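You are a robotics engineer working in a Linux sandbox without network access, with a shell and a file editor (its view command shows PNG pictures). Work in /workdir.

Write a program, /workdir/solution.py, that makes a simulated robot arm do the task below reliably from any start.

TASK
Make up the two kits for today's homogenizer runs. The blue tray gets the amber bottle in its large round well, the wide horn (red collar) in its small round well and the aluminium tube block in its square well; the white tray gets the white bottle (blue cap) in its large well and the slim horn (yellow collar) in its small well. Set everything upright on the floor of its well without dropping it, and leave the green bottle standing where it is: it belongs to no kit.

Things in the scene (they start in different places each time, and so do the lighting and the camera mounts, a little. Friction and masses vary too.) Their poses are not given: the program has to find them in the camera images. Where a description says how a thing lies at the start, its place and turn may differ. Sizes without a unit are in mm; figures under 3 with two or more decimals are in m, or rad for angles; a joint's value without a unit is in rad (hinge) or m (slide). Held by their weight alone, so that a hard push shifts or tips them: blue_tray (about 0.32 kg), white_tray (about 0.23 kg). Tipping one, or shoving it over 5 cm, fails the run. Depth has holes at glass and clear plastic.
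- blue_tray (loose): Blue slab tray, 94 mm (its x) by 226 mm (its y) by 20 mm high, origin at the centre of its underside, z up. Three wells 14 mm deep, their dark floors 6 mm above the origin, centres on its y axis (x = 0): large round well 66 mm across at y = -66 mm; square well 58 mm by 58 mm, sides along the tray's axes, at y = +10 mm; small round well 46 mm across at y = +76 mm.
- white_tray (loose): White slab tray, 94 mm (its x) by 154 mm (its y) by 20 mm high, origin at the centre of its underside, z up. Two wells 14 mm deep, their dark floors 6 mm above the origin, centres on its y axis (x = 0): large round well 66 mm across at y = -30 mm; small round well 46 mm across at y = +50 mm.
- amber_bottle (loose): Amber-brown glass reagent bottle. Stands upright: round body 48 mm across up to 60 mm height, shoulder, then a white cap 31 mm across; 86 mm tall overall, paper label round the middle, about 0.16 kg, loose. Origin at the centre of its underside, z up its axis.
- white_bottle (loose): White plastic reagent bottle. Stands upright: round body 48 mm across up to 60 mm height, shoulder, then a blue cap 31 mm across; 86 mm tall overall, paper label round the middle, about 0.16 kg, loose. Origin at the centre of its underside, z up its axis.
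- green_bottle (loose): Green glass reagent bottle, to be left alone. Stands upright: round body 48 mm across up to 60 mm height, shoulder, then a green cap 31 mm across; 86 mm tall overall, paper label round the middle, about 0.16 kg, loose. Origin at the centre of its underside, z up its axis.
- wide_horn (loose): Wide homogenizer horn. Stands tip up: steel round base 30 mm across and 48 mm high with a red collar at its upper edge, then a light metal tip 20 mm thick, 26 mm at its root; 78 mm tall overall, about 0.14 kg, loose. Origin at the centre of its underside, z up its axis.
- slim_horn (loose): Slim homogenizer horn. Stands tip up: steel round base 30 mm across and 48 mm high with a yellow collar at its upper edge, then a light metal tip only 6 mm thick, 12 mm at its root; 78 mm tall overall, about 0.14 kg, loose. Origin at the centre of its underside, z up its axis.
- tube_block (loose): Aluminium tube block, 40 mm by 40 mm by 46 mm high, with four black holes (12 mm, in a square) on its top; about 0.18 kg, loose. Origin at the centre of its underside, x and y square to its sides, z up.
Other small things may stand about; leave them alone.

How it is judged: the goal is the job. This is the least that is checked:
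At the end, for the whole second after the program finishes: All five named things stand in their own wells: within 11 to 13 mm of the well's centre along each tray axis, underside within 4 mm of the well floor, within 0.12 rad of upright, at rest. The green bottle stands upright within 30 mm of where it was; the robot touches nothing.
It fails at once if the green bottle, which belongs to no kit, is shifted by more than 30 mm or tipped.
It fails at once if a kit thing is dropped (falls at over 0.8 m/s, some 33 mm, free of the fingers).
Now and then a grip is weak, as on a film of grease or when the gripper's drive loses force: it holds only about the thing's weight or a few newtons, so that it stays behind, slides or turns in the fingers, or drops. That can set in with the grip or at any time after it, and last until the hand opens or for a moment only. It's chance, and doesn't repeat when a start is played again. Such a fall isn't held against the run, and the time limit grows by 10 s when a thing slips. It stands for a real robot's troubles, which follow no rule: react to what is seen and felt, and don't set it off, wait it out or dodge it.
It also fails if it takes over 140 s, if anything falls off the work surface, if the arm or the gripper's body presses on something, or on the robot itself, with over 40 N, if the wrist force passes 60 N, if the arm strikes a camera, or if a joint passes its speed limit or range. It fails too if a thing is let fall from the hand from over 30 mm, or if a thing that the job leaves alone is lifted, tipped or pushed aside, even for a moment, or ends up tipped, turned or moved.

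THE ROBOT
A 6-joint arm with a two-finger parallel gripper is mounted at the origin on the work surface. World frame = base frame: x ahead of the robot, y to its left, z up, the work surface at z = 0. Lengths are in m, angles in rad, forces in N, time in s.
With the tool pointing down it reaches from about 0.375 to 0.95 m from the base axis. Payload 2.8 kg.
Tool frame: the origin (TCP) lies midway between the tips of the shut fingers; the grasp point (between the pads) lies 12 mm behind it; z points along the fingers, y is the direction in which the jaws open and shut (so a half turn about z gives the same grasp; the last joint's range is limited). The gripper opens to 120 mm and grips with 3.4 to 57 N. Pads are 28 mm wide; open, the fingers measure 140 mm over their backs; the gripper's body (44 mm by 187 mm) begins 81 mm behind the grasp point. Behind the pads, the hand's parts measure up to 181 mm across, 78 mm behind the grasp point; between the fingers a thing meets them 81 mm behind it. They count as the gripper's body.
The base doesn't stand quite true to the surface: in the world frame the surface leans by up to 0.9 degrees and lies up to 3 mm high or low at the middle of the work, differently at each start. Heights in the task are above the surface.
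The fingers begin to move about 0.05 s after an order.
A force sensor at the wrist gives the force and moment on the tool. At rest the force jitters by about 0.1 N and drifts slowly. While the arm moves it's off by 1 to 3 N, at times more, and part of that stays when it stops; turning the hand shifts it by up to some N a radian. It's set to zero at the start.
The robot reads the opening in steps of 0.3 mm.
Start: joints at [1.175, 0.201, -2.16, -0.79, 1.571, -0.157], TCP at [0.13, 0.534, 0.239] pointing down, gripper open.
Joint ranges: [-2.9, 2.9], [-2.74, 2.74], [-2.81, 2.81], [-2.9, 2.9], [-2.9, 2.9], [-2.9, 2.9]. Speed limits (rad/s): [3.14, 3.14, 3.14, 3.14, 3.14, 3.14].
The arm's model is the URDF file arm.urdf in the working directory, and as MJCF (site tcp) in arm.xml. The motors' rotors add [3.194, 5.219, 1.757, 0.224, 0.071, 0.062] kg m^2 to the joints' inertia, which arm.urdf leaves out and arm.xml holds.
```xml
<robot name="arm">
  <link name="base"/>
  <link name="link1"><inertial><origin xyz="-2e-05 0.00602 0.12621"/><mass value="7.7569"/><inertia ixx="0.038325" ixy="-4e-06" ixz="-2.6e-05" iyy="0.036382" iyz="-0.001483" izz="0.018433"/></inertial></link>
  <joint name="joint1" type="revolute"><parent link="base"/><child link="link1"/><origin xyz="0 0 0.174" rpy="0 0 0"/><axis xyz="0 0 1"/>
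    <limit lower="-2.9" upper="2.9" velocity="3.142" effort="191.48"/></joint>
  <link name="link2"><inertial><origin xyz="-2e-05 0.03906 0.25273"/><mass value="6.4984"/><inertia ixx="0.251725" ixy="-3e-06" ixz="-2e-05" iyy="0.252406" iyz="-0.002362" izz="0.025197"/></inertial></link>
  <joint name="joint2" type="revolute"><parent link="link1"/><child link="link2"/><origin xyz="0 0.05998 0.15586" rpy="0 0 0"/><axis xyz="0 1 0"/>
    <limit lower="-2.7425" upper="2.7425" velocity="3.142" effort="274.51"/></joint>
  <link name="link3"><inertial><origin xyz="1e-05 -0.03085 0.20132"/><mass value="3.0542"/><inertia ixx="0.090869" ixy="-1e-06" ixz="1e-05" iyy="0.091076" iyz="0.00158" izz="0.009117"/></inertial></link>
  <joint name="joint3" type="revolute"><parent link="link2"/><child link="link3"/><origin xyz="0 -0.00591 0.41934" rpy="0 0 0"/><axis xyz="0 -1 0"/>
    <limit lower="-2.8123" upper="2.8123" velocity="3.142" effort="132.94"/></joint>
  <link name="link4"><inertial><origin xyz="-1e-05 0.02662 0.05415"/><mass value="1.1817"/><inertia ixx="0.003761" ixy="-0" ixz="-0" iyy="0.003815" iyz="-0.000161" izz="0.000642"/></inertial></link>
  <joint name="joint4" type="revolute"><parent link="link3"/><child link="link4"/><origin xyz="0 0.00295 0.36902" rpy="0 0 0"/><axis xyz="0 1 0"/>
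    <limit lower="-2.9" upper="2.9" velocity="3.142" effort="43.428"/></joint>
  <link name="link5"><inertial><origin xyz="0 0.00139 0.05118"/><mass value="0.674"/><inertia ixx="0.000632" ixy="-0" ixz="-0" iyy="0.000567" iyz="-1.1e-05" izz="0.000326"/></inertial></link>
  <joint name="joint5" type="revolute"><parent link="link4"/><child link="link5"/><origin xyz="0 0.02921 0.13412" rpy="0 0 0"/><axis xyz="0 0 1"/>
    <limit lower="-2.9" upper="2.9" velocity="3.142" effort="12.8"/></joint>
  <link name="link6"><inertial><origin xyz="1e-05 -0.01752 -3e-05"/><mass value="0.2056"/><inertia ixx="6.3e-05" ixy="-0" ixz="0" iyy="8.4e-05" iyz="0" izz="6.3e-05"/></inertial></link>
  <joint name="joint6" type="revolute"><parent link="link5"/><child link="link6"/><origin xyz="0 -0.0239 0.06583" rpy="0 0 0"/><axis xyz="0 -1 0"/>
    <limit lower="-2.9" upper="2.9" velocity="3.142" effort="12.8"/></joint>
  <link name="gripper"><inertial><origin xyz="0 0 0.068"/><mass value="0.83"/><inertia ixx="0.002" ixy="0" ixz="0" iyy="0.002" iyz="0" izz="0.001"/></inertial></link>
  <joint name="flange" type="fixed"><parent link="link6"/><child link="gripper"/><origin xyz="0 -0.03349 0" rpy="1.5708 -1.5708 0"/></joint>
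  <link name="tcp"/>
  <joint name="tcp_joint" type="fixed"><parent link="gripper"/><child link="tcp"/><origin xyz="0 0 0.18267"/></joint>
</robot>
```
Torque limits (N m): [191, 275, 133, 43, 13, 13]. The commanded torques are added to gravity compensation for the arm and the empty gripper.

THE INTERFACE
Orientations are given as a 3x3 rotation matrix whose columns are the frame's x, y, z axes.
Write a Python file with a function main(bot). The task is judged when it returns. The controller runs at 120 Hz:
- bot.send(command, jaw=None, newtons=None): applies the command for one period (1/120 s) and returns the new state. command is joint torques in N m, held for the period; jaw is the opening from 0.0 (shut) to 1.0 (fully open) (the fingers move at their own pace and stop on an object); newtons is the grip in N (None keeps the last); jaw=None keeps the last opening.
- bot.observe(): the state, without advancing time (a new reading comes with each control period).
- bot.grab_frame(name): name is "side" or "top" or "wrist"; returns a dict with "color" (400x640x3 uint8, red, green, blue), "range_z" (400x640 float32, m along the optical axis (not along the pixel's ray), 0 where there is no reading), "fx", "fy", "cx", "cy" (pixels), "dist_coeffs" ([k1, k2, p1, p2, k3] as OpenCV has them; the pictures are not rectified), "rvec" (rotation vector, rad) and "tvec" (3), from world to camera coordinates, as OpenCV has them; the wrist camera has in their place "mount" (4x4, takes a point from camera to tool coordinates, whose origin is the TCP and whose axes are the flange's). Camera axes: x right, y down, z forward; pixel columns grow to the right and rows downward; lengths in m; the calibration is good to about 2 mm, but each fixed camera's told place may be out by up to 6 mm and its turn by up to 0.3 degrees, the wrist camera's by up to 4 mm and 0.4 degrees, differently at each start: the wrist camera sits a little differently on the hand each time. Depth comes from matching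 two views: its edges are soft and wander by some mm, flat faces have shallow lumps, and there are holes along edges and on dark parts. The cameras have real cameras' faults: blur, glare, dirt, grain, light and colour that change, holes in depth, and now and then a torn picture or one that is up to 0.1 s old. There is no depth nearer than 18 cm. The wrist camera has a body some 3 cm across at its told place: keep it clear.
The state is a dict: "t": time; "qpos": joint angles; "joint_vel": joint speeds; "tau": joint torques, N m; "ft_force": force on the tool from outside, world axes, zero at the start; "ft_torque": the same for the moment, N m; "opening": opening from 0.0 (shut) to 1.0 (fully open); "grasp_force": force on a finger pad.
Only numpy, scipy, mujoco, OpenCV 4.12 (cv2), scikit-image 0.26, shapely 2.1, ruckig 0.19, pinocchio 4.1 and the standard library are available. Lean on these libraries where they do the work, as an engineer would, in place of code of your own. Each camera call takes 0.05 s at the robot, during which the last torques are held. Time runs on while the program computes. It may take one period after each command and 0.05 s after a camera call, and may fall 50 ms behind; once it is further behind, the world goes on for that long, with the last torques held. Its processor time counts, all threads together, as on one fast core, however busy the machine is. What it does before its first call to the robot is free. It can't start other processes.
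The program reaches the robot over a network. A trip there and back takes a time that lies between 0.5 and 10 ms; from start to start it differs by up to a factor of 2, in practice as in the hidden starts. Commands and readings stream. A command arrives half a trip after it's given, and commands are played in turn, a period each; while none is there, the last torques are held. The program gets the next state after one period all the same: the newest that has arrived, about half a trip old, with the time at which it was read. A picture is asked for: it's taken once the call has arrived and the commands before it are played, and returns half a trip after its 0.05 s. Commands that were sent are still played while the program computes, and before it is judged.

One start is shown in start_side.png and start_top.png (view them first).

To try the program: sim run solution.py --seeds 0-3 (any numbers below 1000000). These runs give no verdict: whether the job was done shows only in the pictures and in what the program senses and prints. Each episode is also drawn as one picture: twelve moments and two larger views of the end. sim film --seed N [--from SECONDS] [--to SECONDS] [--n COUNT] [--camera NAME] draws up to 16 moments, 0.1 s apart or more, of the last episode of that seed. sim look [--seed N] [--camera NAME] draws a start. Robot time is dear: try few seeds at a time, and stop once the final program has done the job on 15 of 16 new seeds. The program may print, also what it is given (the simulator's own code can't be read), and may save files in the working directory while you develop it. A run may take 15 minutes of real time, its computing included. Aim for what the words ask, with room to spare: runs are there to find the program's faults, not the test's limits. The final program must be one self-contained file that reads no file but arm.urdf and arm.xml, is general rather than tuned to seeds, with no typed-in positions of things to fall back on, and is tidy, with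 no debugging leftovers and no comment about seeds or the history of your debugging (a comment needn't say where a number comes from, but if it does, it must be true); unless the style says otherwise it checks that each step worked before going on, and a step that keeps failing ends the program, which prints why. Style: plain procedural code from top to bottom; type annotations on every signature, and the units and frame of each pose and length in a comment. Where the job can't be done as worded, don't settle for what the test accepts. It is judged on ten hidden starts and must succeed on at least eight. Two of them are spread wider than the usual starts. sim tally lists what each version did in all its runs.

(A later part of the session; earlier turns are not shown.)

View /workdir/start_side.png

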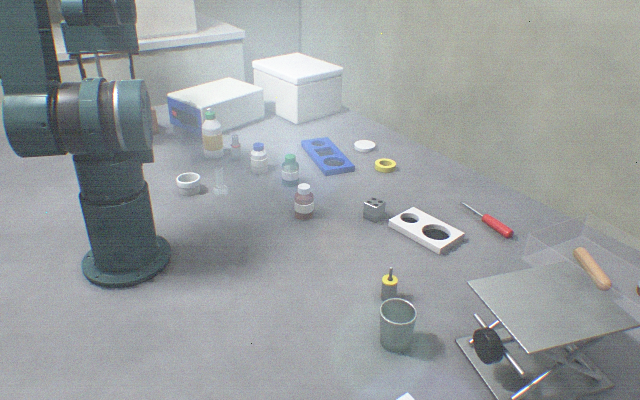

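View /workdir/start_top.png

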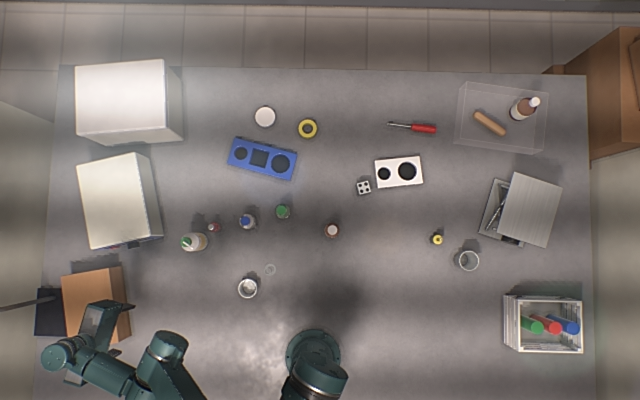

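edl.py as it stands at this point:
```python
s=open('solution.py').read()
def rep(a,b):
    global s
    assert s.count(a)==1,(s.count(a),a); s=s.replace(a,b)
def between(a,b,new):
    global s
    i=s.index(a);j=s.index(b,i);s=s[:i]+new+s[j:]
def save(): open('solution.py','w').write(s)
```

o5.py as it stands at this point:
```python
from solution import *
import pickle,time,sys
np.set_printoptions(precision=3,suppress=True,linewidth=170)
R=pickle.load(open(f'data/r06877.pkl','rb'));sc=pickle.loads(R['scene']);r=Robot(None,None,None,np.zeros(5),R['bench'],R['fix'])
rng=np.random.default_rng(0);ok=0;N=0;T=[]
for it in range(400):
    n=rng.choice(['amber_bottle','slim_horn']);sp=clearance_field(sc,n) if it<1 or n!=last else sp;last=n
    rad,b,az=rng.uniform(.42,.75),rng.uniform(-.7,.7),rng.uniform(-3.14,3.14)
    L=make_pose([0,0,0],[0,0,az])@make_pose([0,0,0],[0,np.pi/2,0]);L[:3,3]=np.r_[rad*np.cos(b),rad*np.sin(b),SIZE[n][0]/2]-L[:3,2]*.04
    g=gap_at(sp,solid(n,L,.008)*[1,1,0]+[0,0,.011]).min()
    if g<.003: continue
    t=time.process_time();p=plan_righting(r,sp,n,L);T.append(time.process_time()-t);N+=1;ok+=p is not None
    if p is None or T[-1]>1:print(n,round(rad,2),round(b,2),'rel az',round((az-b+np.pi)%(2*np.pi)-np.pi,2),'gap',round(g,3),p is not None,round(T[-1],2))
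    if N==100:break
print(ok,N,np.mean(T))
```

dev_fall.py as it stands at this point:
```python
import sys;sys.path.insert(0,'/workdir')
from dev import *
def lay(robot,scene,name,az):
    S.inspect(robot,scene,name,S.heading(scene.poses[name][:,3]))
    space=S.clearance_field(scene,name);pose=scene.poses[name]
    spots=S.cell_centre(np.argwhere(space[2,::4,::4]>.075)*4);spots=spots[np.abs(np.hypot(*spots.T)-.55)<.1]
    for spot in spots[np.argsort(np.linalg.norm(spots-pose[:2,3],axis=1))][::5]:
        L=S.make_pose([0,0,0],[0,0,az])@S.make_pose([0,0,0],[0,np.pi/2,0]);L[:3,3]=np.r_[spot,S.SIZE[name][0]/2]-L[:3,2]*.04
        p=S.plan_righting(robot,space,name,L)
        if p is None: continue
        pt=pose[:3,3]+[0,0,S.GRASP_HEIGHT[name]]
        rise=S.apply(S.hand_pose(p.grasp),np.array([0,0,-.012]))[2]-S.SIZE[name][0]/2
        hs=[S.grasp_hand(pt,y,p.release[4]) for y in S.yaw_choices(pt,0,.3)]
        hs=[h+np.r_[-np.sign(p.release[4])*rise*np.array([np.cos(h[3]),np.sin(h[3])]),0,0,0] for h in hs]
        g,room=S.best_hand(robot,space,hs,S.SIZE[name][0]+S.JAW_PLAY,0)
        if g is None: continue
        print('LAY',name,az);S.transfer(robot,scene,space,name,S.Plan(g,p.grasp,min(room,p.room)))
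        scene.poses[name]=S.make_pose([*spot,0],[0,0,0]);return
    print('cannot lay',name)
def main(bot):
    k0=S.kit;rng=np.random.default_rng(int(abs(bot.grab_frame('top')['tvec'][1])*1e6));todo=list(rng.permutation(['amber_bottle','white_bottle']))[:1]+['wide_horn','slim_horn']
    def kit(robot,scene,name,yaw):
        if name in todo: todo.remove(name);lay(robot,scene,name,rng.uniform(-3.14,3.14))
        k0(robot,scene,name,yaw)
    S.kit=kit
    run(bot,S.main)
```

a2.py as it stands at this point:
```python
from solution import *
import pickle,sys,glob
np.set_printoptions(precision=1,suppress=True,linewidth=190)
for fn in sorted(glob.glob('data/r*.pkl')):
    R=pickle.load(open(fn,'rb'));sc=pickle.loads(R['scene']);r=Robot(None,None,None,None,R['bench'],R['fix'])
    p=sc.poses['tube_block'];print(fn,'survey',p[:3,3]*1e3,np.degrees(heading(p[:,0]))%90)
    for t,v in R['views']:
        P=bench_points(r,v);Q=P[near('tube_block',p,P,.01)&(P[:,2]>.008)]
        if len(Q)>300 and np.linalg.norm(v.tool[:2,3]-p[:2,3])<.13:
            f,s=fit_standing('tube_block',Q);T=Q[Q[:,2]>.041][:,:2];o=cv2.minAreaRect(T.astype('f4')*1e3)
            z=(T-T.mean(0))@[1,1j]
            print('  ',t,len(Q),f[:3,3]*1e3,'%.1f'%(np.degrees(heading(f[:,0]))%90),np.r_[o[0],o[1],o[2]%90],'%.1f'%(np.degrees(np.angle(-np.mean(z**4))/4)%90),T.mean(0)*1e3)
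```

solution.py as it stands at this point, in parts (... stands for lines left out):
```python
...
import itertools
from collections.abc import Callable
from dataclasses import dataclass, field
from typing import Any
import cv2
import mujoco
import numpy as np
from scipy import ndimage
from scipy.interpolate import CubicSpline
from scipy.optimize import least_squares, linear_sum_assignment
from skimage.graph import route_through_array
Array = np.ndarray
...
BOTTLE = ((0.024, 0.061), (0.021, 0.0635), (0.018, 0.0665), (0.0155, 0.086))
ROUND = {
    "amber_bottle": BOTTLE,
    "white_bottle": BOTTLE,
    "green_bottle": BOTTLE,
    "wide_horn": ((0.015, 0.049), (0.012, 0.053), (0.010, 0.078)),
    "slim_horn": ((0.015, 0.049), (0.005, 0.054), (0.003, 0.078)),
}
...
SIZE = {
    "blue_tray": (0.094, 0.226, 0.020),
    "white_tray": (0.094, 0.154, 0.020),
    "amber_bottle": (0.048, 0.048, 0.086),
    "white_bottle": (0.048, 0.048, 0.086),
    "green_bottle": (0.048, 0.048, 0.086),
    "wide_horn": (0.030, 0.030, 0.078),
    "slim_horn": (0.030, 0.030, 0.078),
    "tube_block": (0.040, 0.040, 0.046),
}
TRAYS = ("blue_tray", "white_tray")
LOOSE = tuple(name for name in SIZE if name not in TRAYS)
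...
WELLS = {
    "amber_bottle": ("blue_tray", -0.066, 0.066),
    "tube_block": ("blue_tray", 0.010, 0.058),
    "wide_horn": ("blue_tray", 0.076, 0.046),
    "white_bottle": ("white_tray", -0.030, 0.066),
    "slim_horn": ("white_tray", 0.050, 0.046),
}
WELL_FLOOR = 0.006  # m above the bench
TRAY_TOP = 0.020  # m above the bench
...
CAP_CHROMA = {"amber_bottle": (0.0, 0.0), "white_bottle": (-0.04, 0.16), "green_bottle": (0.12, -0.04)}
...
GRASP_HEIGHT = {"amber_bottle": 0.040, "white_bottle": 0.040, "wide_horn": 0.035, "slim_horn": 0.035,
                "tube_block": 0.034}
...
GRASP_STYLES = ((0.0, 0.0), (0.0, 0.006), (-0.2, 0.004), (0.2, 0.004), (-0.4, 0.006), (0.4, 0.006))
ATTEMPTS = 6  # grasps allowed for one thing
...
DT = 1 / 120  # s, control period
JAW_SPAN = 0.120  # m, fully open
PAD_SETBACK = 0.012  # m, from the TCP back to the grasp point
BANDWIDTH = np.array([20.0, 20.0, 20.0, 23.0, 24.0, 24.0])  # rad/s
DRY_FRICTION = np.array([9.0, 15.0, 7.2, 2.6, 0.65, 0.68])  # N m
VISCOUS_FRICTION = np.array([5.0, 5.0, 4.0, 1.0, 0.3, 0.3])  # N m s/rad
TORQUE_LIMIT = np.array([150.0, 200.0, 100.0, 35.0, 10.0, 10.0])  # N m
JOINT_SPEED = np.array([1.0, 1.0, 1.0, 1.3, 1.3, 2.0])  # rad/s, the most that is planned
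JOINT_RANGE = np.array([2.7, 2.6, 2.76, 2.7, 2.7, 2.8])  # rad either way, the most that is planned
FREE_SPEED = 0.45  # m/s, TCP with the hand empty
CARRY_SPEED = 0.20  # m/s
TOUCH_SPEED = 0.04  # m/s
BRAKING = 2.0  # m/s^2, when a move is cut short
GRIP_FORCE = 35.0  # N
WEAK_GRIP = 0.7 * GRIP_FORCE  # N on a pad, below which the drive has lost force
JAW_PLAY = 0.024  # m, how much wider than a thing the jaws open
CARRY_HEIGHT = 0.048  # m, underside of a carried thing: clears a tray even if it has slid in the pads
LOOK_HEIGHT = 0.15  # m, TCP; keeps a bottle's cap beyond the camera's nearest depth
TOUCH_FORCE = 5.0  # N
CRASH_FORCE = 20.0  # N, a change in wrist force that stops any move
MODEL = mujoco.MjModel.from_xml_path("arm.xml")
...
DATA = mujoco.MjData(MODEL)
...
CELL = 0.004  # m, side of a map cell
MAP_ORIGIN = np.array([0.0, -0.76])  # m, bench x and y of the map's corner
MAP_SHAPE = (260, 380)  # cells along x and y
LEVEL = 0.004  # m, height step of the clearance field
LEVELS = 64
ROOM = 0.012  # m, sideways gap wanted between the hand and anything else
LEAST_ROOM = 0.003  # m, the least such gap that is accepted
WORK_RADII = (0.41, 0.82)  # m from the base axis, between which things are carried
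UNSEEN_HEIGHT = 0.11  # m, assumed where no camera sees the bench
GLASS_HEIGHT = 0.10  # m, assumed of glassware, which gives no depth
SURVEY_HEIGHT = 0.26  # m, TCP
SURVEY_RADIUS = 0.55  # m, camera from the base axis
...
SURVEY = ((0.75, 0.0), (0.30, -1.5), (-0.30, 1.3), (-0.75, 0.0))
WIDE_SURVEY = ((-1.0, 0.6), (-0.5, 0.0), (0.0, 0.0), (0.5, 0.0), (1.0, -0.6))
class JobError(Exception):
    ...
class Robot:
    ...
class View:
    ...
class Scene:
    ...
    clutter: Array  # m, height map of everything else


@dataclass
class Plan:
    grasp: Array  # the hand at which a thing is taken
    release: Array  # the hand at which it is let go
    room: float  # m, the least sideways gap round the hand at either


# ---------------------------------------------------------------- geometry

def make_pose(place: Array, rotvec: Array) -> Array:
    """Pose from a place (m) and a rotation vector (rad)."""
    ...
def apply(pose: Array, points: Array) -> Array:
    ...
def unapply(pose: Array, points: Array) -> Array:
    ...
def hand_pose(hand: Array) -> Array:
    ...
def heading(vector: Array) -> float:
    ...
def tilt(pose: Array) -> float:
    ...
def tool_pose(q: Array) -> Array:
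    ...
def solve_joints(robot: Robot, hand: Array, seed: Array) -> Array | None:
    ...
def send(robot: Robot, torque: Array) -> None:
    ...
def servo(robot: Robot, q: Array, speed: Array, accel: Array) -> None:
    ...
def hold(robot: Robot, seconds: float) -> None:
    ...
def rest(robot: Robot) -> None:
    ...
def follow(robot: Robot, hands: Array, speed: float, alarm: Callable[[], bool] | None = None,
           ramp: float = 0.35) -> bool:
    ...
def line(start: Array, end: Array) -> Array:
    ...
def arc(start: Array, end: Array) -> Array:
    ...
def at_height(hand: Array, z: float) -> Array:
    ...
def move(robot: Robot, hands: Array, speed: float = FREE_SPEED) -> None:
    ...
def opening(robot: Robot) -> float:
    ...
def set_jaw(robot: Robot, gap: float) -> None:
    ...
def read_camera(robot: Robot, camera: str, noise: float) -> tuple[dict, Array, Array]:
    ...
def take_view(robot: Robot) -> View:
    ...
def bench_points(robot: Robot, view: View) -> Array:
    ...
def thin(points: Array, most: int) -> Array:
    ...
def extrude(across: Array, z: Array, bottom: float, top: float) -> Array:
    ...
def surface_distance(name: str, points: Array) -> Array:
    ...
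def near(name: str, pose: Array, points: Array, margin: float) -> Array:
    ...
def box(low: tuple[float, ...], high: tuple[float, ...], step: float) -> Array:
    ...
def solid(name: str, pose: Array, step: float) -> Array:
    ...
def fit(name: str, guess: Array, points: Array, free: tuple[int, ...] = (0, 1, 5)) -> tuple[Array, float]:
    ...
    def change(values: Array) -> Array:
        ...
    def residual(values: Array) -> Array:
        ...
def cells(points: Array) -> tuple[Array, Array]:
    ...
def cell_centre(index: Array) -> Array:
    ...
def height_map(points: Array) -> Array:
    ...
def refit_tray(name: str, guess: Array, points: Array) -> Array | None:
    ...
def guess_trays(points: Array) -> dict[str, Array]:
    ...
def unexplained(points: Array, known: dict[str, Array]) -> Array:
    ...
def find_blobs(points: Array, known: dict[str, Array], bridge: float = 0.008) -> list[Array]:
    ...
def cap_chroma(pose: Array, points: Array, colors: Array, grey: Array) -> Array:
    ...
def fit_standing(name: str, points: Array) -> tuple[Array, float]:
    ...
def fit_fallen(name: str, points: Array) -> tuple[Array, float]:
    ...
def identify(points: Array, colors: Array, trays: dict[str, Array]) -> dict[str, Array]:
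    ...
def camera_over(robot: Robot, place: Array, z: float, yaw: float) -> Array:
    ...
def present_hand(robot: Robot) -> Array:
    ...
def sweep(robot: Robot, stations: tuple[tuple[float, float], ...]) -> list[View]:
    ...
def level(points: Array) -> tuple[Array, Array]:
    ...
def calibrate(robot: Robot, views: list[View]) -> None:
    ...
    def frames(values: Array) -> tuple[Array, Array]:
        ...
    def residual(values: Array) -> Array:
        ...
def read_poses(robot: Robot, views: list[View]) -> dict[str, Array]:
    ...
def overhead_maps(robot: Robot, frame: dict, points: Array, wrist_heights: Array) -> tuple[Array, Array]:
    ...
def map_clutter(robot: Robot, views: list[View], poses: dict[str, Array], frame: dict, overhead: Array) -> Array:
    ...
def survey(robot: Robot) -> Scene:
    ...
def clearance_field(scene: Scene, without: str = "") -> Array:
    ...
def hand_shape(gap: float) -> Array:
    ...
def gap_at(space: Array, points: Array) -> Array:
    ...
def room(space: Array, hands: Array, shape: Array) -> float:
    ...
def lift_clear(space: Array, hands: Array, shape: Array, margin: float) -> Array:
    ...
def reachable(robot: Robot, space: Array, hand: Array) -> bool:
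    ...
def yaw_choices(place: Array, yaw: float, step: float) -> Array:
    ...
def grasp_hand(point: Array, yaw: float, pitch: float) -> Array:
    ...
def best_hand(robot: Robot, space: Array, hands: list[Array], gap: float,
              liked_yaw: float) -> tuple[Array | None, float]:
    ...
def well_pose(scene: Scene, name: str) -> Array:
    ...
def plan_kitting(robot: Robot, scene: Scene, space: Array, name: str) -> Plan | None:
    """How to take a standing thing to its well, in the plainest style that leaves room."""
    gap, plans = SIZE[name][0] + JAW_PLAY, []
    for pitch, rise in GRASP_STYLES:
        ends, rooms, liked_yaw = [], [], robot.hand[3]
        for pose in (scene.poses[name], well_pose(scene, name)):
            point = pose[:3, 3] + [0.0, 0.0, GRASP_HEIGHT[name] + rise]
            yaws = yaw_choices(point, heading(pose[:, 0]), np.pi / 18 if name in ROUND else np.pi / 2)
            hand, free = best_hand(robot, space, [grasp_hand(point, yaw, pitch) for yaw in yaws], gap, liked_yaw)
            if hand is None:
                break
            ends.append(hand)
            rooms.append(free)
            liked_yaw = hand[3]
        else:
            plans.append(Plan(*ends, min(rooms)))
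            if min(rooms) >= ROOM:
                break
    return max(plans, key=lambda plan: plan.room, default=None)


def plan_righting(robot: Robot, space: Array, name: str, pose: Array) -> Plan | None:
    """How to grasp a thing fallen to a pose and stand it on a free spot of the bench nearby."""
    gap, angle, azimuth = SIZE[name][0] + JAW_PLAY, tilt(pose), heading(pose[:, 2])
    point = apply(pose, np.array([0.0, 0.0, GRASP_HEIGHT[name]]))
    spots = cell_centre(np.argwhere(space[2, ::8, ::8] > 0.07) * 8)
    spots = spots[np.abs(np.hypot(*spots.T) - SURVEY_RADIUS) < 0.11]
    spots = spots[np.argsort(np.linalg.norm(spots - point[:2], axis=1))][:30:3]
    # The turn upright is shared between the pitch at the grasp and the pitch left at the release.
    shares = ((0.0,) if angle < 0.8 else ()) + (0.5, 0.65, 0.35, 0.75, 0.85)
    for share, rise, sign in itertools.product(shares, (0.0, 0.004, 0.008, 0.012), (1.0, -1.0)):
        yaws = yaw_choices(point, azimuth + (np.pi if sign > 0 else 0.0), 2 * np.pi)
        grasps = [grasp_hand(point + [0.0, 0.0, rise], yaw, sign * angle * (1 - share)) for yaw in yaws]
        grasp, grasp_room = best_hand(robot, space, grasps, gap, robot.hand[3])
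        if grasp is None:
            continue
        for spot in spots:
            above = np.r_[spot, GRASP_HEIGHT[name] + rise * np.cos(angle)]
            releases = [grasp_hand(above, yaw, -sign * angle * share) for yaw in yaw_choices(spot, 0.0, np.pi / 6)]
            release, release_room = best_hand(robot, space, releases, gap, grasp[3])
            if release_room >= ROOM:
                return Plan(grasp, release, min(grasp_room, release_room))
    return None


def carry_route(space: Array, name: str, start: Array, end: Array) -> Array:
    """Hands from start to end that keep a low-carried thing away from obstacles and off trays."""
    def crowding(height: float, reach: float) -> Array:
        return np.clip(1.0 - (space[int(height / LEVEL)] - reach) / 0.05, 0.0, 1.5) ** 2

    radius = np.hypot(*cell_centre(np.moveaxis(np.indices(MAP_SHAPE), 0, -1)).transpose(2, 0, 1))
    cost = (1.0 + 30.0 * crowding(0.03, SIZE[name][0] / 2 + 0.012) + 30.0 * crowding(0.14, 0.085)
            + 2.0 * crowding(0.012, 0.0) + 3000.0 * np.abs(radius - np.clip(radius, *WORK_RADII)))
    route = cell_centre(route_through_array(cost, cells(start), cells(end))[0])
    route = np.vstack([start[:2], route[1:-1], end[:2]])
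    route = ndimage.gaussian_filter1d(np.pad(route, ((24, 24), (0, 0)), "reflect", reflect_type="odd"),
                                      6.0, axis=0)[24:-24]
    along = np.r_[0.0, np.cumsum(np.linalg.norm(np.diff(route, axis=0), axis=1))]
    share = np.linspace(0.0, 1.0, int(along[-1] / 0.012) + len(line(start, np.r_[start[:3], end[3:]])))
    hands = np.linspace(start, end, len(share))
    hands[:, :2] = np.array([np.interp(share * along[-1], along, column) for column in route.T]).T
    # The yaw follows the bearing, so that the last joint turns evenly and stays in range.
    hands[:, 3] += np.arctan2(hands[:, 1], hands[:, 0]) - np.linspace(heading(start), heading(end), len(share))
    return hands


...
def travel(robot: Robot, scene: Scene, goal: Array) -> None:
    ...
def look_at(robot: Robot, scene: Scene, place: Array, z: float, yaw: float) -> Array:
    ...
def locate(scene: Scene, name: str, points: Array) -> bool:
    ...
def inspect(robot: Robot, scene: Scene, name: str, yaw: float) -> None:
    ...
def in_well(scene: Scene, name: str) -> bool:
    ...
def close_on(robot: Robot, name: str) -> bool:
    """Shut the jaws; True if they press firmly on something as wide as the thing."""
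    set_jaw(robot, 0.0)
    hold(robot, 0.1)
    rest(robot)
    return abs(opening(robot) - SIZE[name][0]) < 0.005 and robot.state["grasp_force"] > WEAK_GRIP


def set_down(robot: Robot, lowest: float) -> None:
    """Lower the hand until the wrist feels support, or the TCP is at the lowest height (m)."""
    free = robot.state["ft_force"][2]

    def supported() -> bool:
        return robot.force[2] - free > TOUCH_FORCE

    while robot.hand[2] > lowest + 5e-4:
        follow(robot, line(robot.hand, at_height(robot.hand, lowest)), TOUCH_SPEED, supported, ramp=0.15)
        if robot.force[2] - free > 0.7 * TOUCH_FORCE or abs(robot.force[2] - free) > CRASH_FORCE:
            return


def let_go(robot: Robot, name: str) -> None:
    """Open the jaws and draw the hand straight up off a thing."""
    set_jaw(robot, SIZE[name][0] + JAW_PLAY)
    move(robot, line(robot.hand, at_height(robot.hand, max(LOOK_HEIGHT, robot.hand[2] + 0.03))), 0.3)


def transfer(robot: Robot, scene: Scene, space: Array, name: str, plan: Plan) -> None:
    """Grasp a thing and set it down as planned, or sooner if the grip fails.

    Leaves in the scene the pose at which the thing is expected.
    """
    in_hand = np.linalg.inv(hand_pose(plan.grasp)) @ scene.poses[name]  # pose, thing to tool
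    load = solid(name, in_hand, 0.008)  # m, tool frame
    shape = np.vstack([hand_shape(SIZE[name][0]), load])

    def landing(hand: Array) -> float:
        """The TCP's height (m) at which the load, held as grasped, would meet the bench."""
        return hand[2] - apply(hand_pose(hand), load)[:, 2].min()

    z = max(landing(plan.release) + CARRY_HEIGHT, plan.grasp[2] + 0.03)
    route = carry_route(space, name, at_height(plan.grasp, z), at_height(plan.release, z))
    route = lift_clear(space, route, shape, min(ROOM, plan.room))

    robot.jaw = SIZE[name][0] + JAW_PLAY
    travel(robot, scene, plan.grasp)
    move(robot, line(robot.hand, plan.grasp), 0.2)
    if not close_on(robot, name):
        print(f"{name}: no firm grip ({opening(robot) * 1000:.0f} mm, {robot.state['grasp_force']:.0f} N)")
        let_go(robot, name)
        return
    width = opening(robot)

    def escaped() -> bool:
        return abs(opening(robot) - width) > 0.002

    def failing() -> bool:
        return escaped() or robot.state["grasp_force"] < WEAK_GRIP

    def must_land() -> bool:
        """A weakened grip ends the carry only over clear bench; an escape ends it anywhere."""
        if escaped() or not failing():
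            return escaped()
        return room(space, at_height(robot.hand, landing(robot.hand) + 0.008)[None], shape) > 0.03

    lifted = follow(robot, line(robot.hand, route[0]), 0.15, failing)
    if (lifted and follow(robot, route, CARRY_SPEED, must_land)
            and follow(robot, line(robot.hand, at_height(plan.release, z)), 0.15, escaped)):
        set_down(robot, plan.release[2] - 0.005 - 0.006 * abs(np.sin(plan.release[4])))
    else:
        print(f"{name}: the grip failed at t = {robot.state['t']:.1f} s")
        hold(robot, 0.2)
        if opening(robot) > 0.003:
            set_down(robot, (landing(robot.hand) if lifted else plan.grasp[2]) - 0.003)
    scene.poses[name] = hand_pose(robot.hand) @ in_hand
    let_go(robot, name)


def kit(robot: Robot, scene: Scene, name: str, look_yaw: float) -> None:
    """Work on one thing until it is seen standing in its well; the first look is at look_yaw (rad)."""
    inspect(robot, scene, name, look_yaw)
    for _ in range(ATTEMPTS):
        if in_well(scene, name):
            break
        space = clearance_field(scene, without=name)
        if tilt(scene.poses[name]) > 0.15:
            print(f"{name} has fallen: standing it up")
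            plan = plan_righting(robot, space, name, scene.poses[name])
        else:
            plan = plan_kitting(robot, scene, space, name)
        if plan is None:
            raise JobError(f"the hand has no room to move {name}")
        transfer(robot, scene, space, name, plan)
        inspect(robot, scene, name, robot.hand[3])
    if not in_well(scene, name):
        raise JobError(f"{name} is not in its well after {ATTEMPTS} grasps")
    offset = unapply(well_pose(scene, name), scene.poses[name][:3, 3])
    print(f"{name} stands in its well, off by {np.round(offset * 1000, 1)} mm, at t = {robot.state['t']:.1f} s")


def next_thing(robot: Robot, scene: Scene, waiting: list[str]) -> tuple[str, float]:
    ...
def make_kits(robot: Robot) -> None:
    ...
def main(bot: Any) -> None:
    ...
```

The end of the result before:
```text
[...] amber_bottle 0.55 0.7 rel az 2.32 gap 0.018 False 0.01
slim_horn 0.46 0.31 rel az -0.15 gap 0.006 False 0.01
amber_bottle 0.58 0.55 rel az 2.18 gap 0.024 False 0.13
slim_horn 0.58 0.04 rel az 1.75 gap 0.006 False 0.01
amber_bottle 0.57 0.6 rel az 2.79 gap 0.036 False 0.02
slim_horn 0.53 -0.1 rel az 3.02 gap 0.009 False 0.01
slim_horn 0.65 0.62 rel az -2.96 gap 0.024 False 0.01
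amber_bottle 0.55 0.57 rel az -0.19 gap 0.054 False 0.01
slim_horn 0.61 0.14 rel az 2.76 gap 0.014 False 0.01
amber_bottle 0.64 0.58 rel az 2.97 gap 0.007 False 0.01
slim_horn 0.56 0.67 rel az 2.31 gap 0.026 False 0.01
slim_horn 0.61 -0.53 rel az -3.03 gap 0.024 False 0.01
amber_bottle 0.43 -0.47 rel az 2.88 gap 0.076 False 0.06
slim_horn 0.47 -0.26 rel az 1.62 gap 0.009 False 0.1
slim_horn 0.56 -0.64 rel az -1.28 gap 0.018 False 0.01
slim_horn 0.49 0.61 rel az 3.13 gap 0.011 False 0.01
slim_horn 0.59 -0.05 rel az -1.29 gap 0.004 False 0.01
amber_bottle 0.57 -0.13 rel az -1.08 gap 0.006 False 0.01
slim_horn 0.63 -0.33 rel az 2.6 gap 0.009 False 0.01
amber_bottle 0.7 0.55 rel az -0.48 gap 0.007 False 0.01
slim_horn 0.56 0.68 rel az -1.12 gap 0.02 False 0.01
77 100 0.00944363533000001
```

```bash
cd /workdir; python - <<'E'
from edl import *
rep('''def plan_righting(''','''def free_spots(space: Array, place: Array) -> Array:
    """A few places (m, x and y) of bare bench in easy reach; the open ones near a place (m) come first."""
    index = np.argwhere(space[2, ::8, ::8] > 0.06) * 8
    spots, openness = cell_centre(index), np.minimum(space[2][tuple(index.T)], 0.11)
    order = np.argsort(np.linalg.norm(spots - place[:2], axis=1) - 5.0 * openness)
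    return spots[order][np.abs(np.hypot(*spots[order].T) - SURVEY_RADIUS) < 0.11][:36:3]


def plan_righting(''')
between("    spots = cell_centre(np.argwhere(space[2, ::8, ::8] > 0.07) * 8)","    # The turn upright is shared","")
rep("        for spot in spots:\n","        for spot in free_spots(space, point):\n")
rep('''def carry_route(''','''def plan_shifting(robot: Robot, space: Array, name: str, pose: Array) -> Plan | None:
    """How to lay a thing, fallen to a cramped pose, on open bench with its top pointing outwards."""
    gap, underside = SIZE[name][0] + JAW_PLAY / 2, solid(name, pose, CELL)[:, 2].min()
    for along, rise, pitch, flip in itertools.product((0.0, -0.012, 0.008), (0.004, 0.010), (0.0, 0.3, -0.3),
                                                      (0.0, np.pi)):
        point = apply(pose, np.array([0.0, 0.0, GRASP_HEIGHT[name] + along])) + [0.0, 0.0, rise]
        yaws = yaw_choices(point, heading(pose[:, 2]) + flip, 2 * np.pi)
        grasp, grasp_room = best_hand(robot, space, [grasp_hand(point, yaw, pitch) for yaw in yaws], gap, 0.0)
        if grasp is None:
            continue
        for spot in free_spots(space, point):
            yaws = np.concatenate([yaw_choices(spot, heading(spot) + flip + skew, 2 * np.pi) for skew in (-0.7, 0.7)])
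            releases = [grasp_hand(np.r_[spot, point[2] - underside], yaw, pitch) for yaw in yaws]
            release, release_room = best_hand(robot, space, releases, gap, grasp[3])
            if release_room >= ROOM:
                return Plan(grasp, release, gap, grasp_room)
    return None


def carry_route(''')
rep('''    room: float  # m, the least''','''    gap: float  # m, how far the jaws open at either
    room: float  # m, the least''')
rep("Plan(*ends, min(rooms))","Plan(*ends, gap, min(rooms))")
rep("Plan(grasp, release, min(grasp_room, release_room))","Plan(grasp, release, gap, grasp_room)")
rep("    robot.jaw = SIZE[name][0] + JAW_PLAY\n","    robot.jaw = plan.gap\n")
rep('''def let_go(robot: Robot, name: str) -> None:
    """Open the jaws and draw the hand straight up off a thing."""
    set_jaw(robot, SIZE[name][0] + JAW_PLAY)''','''def let_go(robot: Robot, gap: float) -> None:
    """Open the jaws to a gap (m) and draw the hand straight up off a thing."""
    set_jaw(robot, gap)''')
import edl
edl.s=edl.s.replace("let_go(robot, name)","let_go(robot, plan.gap)")
rep('''        space = clearance_field(scene, without=name)
        if tilt(scene.poses[name]) > 0.15:
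            print(f"{name} has fallen: standing it up")
            plan = plan_righting(robot, space, name, scene.poses[name])
''','''        space, pose = clearance_field(scene, without=name), scene.poses[name]
        if tilt(pose) > 0.15:
            print(f"{name} has fallen: standing it up")
            plan = plan_righting(robot, space, name, pose) or plan_shifting(robot, space, name, pose)
''')
save()
E
sed -i 's/p=plan_righting(r,sp,n,L);T/p=plan_righting(r,sp,n,L)\n    if p is None:\n        p=plan_shifting(r,sp,n,L)\n        if p: print("   shift, then rightable:",plan_righting(r,sp,n,hand_pose(p.release)@np.linalg.inv(hand_pose(p.grasp))@L) is not None)\n    T/' o5.py; python o5.py
sed -i 's/S.Plan(g,p.grasp,min/S.Plan(g,p.grasp,p.gap,min/' dev_fall.py
sim run dev.py --seeds 5,9,10,11 2>&1 | grep -v "carry z 0.07"
```

```text
   shift, then rightable: True
   shift, then rightable: True
   shift, then rightable: False
slim_horn 0.46 0.31 rel az -0.15 gap 0.006 False 0.02
   shift, then rightable: False
slim_horn 0.58 0.04 rel az 1.75 gap 0.006 False 0.02
amber_bottle 0.57 0.6 rel az 2.79 gap 0.036 False 0.02
slim_horn 0.53 -0.1 rel az 3.02 gap 0.009 False 0.01
slim_horn 0.65 0.62 rel az -2.96 gap 0.024 False 0.02
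   shift, then rightable: True
   shift, then rightable: True
   shift, then rightable: False
slim_horn 0.56 0.67 rel az 2.31 gap 0.026 False 0.02
   shift, then rightable: True
   shift, then rightable: True
   shift, then rightable: True
slim_horn 0.56 -0.64 rel az -1.28 gap 0.018 False 0.02
   shift, then rightable: True
slim_horn 0.59 -0.05 rel az -1.29 gap 0.004 False 0.02
amber_bottle 0.57 -0.13 rel az -1.08 gap 0.006 False 0.02
slim_horn 0.63 -0.33 rel az 2.6 gap 0.009 False 0.01
   shift, then rightable: True
slim_horn 0.56 0.68 rel az -1.12 gap 0.02 False 0.02
89 100 0.014609292820000007
seed 5: ran (65.38 s, 2.85 s of it while the program computed)
  peaks (forces smoothed over 0.04 s; joint_speed as a share of its limit): {'wrist_N': 9.14, 'joint_speed': 0.64}
  printed:
    tag 06877
    calibrated 7.4583 [-3.5 -1.2 -0.1]
    surveyed 7.8833
      plan tube_block [ 0.497 -0.368  0.022 -0.224  0.   ] [ 0.657 -0.061  0.028 -0.108  0.   ] 0.1
      grip tube_block t=11.1 40.0 mm 34.9 N [ 2.2 -1.4  0.4]
      set_down t=15.8 above limit 4.9 mm [ 1.1 -0.7  1.6]
    tube_block stands in its well, off by [ 2.5 -0.7  0.1] mm, at t = 17.9 s
      plan wide_horn [ 0.507 -0.09   0.023 -0.103  0.   ] [ 0.664  0.004  0.029 -1.329  0.   ] 0.024
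      grip wide_horn t=21.2 29.5 mm 35.0 N [ 2.1 -1.5  0.1]
      set_down t=25.4 above limit 4.2 mm [-1.7 -2.7  6.8]
    wide_horn stands in its well, off by [1.7 1.1 0.1] mm, at t = 27.4 s
      plan white_bottle [ 0.438 -0.052  0.028 -1.197  0.   ] [ 0.597  0.215  0.034 -1.098  0.   ] 0.076
      grip white_bottle t=30.8 47.2 mm 35.0 N [ 2.3 -2.5  0.1]
      set_down t=35.4 above limit 4.6 mm [-0.2 -3.   3.1]
    white_bottle stands in its well, off by [1.  0.3 0.1] mm, at t = 37.5 s
      plan amber_bottle [ 0.459  0.258  0.028 -0.985  0.   ] [ 0.648 -0.137  0.034 -1.153  0.   ] 0.024
      grip amber_bottle t=40.6 47.2 mm 35.0 N [ 1.8 -2.8 -0. ]
      set_down t=46.0 above limit 6.9 mm [ 0.6 -2.2  2.3]
    amber_bottle stands in its well, off by [ 0.7 -0.   0.2] mm, at t = 48.0 s
      plan slim_horn [ 0.381  0.418  0.029 -0.777  0.   ] [ 0.614  0.293  0.035 -1.273  0.   ] 0.015
      grip slim_horn t=52.9 29.2 mm 35.0 N [ 2.1 -2.4 -0.2]
      set_down t=58.4 above limit 1.5 mm [-1.5 -4.1  5.1]
    slim_horn stands in its well, off by [ 1.4 -0.4 -0.3] mm, at t = 60.5 s
    both kits are made up at t = 64.0 s
seed 9: ran (72.09 s, 2.91 s of it while the program computed)
  peaks (forces smoothed over 0.04 s; joint_speed as a share of its limit): {'wrist_N': 12.67, 'joint_speed': 0.64}
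  printed:
    tag 16631
    calibrated 7.4333 [-0.4 -1.7  0. ]
    surveyed 7.875
      plan amber_bottle [ 0.38  -0.464  0.028 -1.665  0.   ] [ 0.632 -0.185  0.034 -1.609  0.   ] 0.026
      grip amber_bottle t=11.1 47.2 mm 35.0 N [-3.7  0.5  0. ]
      set_down t=15.9 above limit 4.9 mm [-5.1  1.2  2.9]
    amber_bottle stands in its well, off by [1.3 0.2 0.2] mm, at t = 17.9 s
      plan white_bottle [ 0.525 -0.137  0.028 -1.565  0.   ] [ 0.648  0.233  0.034 -1.535  0.   ] 0.027
      grip white_bottle t=21.1 47.5 mm 35.0 N [-3.6  0.1  0.2]
      set_down t=26.2 above limit 4.2 mm [-7.2 -0.7  6.2]
    white_bottle stands in its well, off by [ 1.2 -0.4  0.1] mm, at t = 28.3 s
      plan wide_horn [ 0.466  0.225  0.023 -1.562  0.   ] [ 0.613 -0.045  0.029 -1.434  0.   ] 0.058
      grip wide_horn t=31.6 29.5 mm 35.0 N [-3.9  0.1 -0.8]
      set_down t=36.1 above limit 4.6 mm [-5.2  0.8  3. ]
    wide_horn stands in its well, off by [ 2.3  0.  -0. ] mm, at t = 38.1 s
      plan tube_block [ 0.43   0.124  0.022 -0.639  0.   ] [ 0.622 -0.11   0.028 -1.434  0.   ] 0.038
      grip tube_block t=41.5 40.0 mm 34.7 N [-3.1 -1.5 -0.5]
    tube_block: the grip failed at t = 42.6 s
      set_down t=44.1 above limit 7.9 mm [-2.9 -1.3  1.8]
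      plan tube_block [ 0.432  0.111  0.022 -0.675  0.   ] [ 0.622 -0.11   0.028 -1.434  0.   ] 0.038
      grip tube_block t=48.3 40.0 mm 35.0 N [-2.9 -1.  -0.5]
      set_down t=53.1 above limit 4.2 mm [-8.   1.4  8.3]
    tube_block stands in its well, off by [1.5 0.4 0.1] mm, at t = 55.1 s
      plan slim_horn [ 0.38   0.396  0.023 -1.554  0.   ] [ 0.631  0.311  0.029 -1.55   0.   ] 0.026
      grip slim_horn t=60.1 29.5 mm 35.0 N [-3.4  0.2 -0.3]
      set_down t=64.9 above limit 3.9 mm [-6.8 -0.9  5.8]
    slim_horn stands in its well, off by [ 2.3  1.7 -0.1] mm, at t = 66.9 s
    both kits are made up at t = 70.7 s
seed 10: ran (81.28 s, 3.48 s of it while the program computed)
  peaks (forces smoothed over 0.04 s; joint_speed as a share of its limit): {'wrist_N': 11.64, 'joint_speed': 0.64}
  printed:
    tag 19687
    calibrated 7.5083 [ 2.   2.7 -0.3]
    surveyed 7.9667
      plan amber_bottle [ 0.532 -0.197  0.028 -0.634  0.   ] [ 0.562  0.113  0.034 -0.526  0.   ] 0.05
      grip amber_bottle t=11.3 47.9 mm 13.2 N [1.5 0.3 0.2]
    amber_bottle: no firm grip (48 mm, 13 N)
      plan amber_bottle [ 0.532 -0.197  0.028 -0.565  0.   ] [ 0.562  0.113  0.034 -0.526  0.   ] 0.05
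      grip amber_bottle t=15.4 47.5 mm 35.0 N [ 1.9  0.6 -0.5]
      set_down t=20.1 above limit 5.2 mm [-0.2  0.6  1.8]
    amber_bottle stands in its well, off by [1.6 0.4 0.3] mm, at t = 22.1 s
      plan white_bottle [ 0.441  0.134  0.028 -0.401  0.   ] [ 0.653 -0.247  0.034 -0.355  0.   ] 0.041
      grip white_bottle t=25.1 47.2 mm 35.0 N [ 1.4  0.8 -0.2]
    white_bottle: the grip failed at t = 25.8 s
      set_down t=27.2 above limit 3.6 mm [2.2 0.8 2.5]
      plan white_bottle [ 0.442  0.134  0.028 -0.423  0.   ] [ 0.653 -0.247  0.034 -0.355  0.   ] 0.041
      grip white_bottle t=31.4 47.2 mm 35.0 N [ 1.7  1.  -0.1]
      set_down t=39.2 above limit 4.2 mm [-1.7  2.5  5.7]
    white_bottle stands in its well, off by [ 0.7 -0.2  0.2] mm, at t = 41.3 s
      plan slim_horn [ 0.52  -0.026  0.023 -0.273  0.   ] [ 0.639 -0.168  0.029 -0.877  0.   ] 0.028
      grip slim_horn t=44.7 29.8 mm 5.3 N [ 1.2  0.6 -0.1]
    slim_horn: no firm grip (30 mm, 5 N)
      plan slim_horn [ 0.519 -0.026  0.023 -0.146  0.   ] [ 0.639 -0.168  0.029 -0.877  0.   ] 0.027
      grip slim_horn t=49.0 29.5 mm 35.0 N [ 1.2  0.5 -0.2]
      set_down t=52.9 above limit 4.6 mm [1.1 0.6 1.8]
    slim_horn stands in its well, off by [ 1.4 -1.3 -0.2] mm, at t = 54.9 s
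      plan wide_horn [ 0.471  0.036  0.023 -0.903  0.   ] [ 0.586  0.253  0.029 -0.876  0.   ] 0.054
      grip wide_horn t=58.3 29.5 mm 35.0 N [2.2 0.3 0.3]
      set_down t=62.7 above limit 4.6 mm [ 0.  -0.3  3.5]
    wide_horn stands in its well, off by [ 0.6 -0.   0. ] mm, at t = 64.8 s
      plan tube_block [ 0.291  0.349  0.022 -1.871  0.   ] [ 0.574  0.188  0.028 -1.745  0.   ] 0.036
      grip tube_block t=69.3 40.0 mm 35.0 N [ 2.4 -0.9 -0.3]
      set_down t=74.0 above limit 4.9 mm [ 1.9 -0.6  1.1]
    tube_block stands in its well, off by [0.2 1.2 0.3] mm, at t = 76.1 s
    both kits are made up at t = 79.9 s
seed 11: ran (60.78 s, 2.67 s of it while the program computed)
  peaks (forces smoothed over 0.04 s; joint_speed as a share of its limit): {'wrist_N': 10.19, 'joint_speed': 0.64}
  printed:
    tag 19995
    calibrated 7.4167 [ 2.9 -1.2 -0.2]
    surveyed 7.8333
      plan amber_bottle [ 0.37  -0.278  0.028 -0.409  0.   ] [ 0.553  0.121  0.034 -0.411  0.   ] 0.029
      grip amber_bottle t=11.1 47.2 mm 35.0 N [-0.9  1.2 -0.1]
      set_down t=16.3 above limit 4.9 mm [-2.6  1.3  3. ]
    amber_bottle stands in its well, off by [-0.9  0.6  0.3] mm, at t = 18.4 s
      plan tube_block [ 0.441  0.199  0.022 -0.982  0.   ] [ 0.57   0.194  0.028 -1.804  0.   ] 0.037
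      grip tube_block t=21.6 40.0 mm 35.0 N [-0.5  2.2  0.4]
      set_down t=25.2 above limit 4.9 mm [-1.   1.7  2.2]
    tube_block stands in its well, off by [ 1.5 -0.   0.2] mm, at t = 27.3 s
      plan wide_horn [ 0.438  0.037  0.023 -1.666  0.   ] [ 0.585  0.258  0.029 -1.632  0.   ] 0.026
      grip wide_horn t=30.6 29.5 mm 35.0 N [-0.2  2.2  0.2]
      set_down t=35.2 above limit 4.6 mm [-2.8  1.9  4.8]
    wide_horn stands in its well, off by [-0.2  0.7  0.2] mm, at t = 37.2 s
      plan slim_horn [ 0.547 -0.119  0.023 -1.615  0.   ] [ 0.675 -0.194  0.029 -1.586  0.   ] 0.131
      grip slim_horn t=40.9 29.5 mm 35.0 N [-0.2  2.2  0.5]
      set_down t=44.8 above limit 3.9 mm [-3.3  3.3  5.7]
    slim_horn stands in its well, off by [ 0.6 -0.2 -0.3] mm, at t = 46.9 s
      plan white_bottle [ 0.547 -0.36   0.028 -1.503  0.   ] [ 0.66  -0.273  0.034 -1.409  0.   ] 0.044
      grip white_bottle t=50.1 47.2 mm 35.0 N [-0.7  2.2  0.5]
      set_down t=53.9 above limit 4.6 mm [-4.1  4.7  7.4]
    white_bottle stands in its well, off by [0.4 0.2 0.3] mm, at t = 56.0 s
    both kits are made up at t = 59.4 s
seed 5 drawn, picture: /workdir/pics/film_18_5.png
seed 9 drawn, picture: /workdir/pics/film_18_9.png
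seed 10 drawn, picture: /workdir/pics/film_18_10.png
seed 11 drawn, picture: /workdir/pics/film_18_11.png
4 run
```

```bash
cd /workdir; python - <<'E'
from edl import *
between("def set_down","def let_go",'''def set_down(robot: Robot, lowest: float) -> None:
    """Lower the hand until the wrist feels lasting support, or the TCP is at the lowest height (m)."""
    hold(robot, 0.1)
    hanging = robot.force[2]

    def support() -> float:
        """The support felt, as a share of that wanted; more is wanted where none is expected yet."""
        return (robot.force[2] - hanging) / (TOUCH_FORCE * (1.0 if robot.hand[2] < lowest + 0.015 else 1.6))

    while robot.hand[2] > lowest + 5e-4 and abs(support()) < 0.7:
        follow(robot, line(robot.hand, at_height(robot.hand, lowest)), TOUCH_SPEED, lambda: support() > 1.0,
               ramp=0.15)


''')
rep("abs(support()) < 0.7","support() < 0.7")
rep('''            if release_room >= ROOM:
                return Plan(grasp, release, gap, grasp_room)
    return None


def carry_route''','''            if release_room >= ROOM and plan_righting(
                    robot, space, name, hand_pose(release) @ np.linalg.inv(hand_pose(grasp)) @ pose):
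                return Plan(grasp, release, gap, grasp_room)
    return None


def carry_route''')
save()
E
python o5.py | tail -16
cat > o6.py <<'E'
import solution as S
from solution import *
import pickle,glob
np.set_printoptions(precision=2,suppress=True,linewidth=170)
for fn in sorted(glob.glob('data/r*.pkl')):
    R=pickle.load(open(fn,'rb'));r=Robot(None,None,None,np.zeros(5),R['bench'],R['fix']);V=[v for t,v in R['views'][:4]]
    P=np.vstack([bench_points(r,v) for v in V]);C=np.vstack([v.colors for v in V]);poses=read_poses(r,V);tr={n:poses[n] for n in TRAYS}
    true=[];false=[];ch=[]
    for b in find_blobs(P,tr):
        for n in LOOSE[2:]:
            p,s=fit_standing(n,P[b]);own=[m for m in LOOSE if ROUND.get(m)==ROUND.get(n) and np.linalg.norm(poses[m][:2,3]-p[:2,3])<.01]
            (true if own else false).append((round(s,2),len(b),n))
            if own and n=='green_bottle':ch.append((own[0][0],cap_chroma(p,P[b],C[b],np.median(thin(C,5000),0))))
    L=np.array(R['log'])[::5];E=np.array([(tool_pose(l[13:19])-tool_pose(l[1:7]-l[7:13]*DT))[:3,3] for l in L])*1e3
    print(fn[-9:-4],'true',min(true)[:1],min(t[1] for t in true),'false',max(false),'err',np.abs(E).max().round(1),sorted(ch,key=lambda c:c[0]))
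E
python o6.py
```

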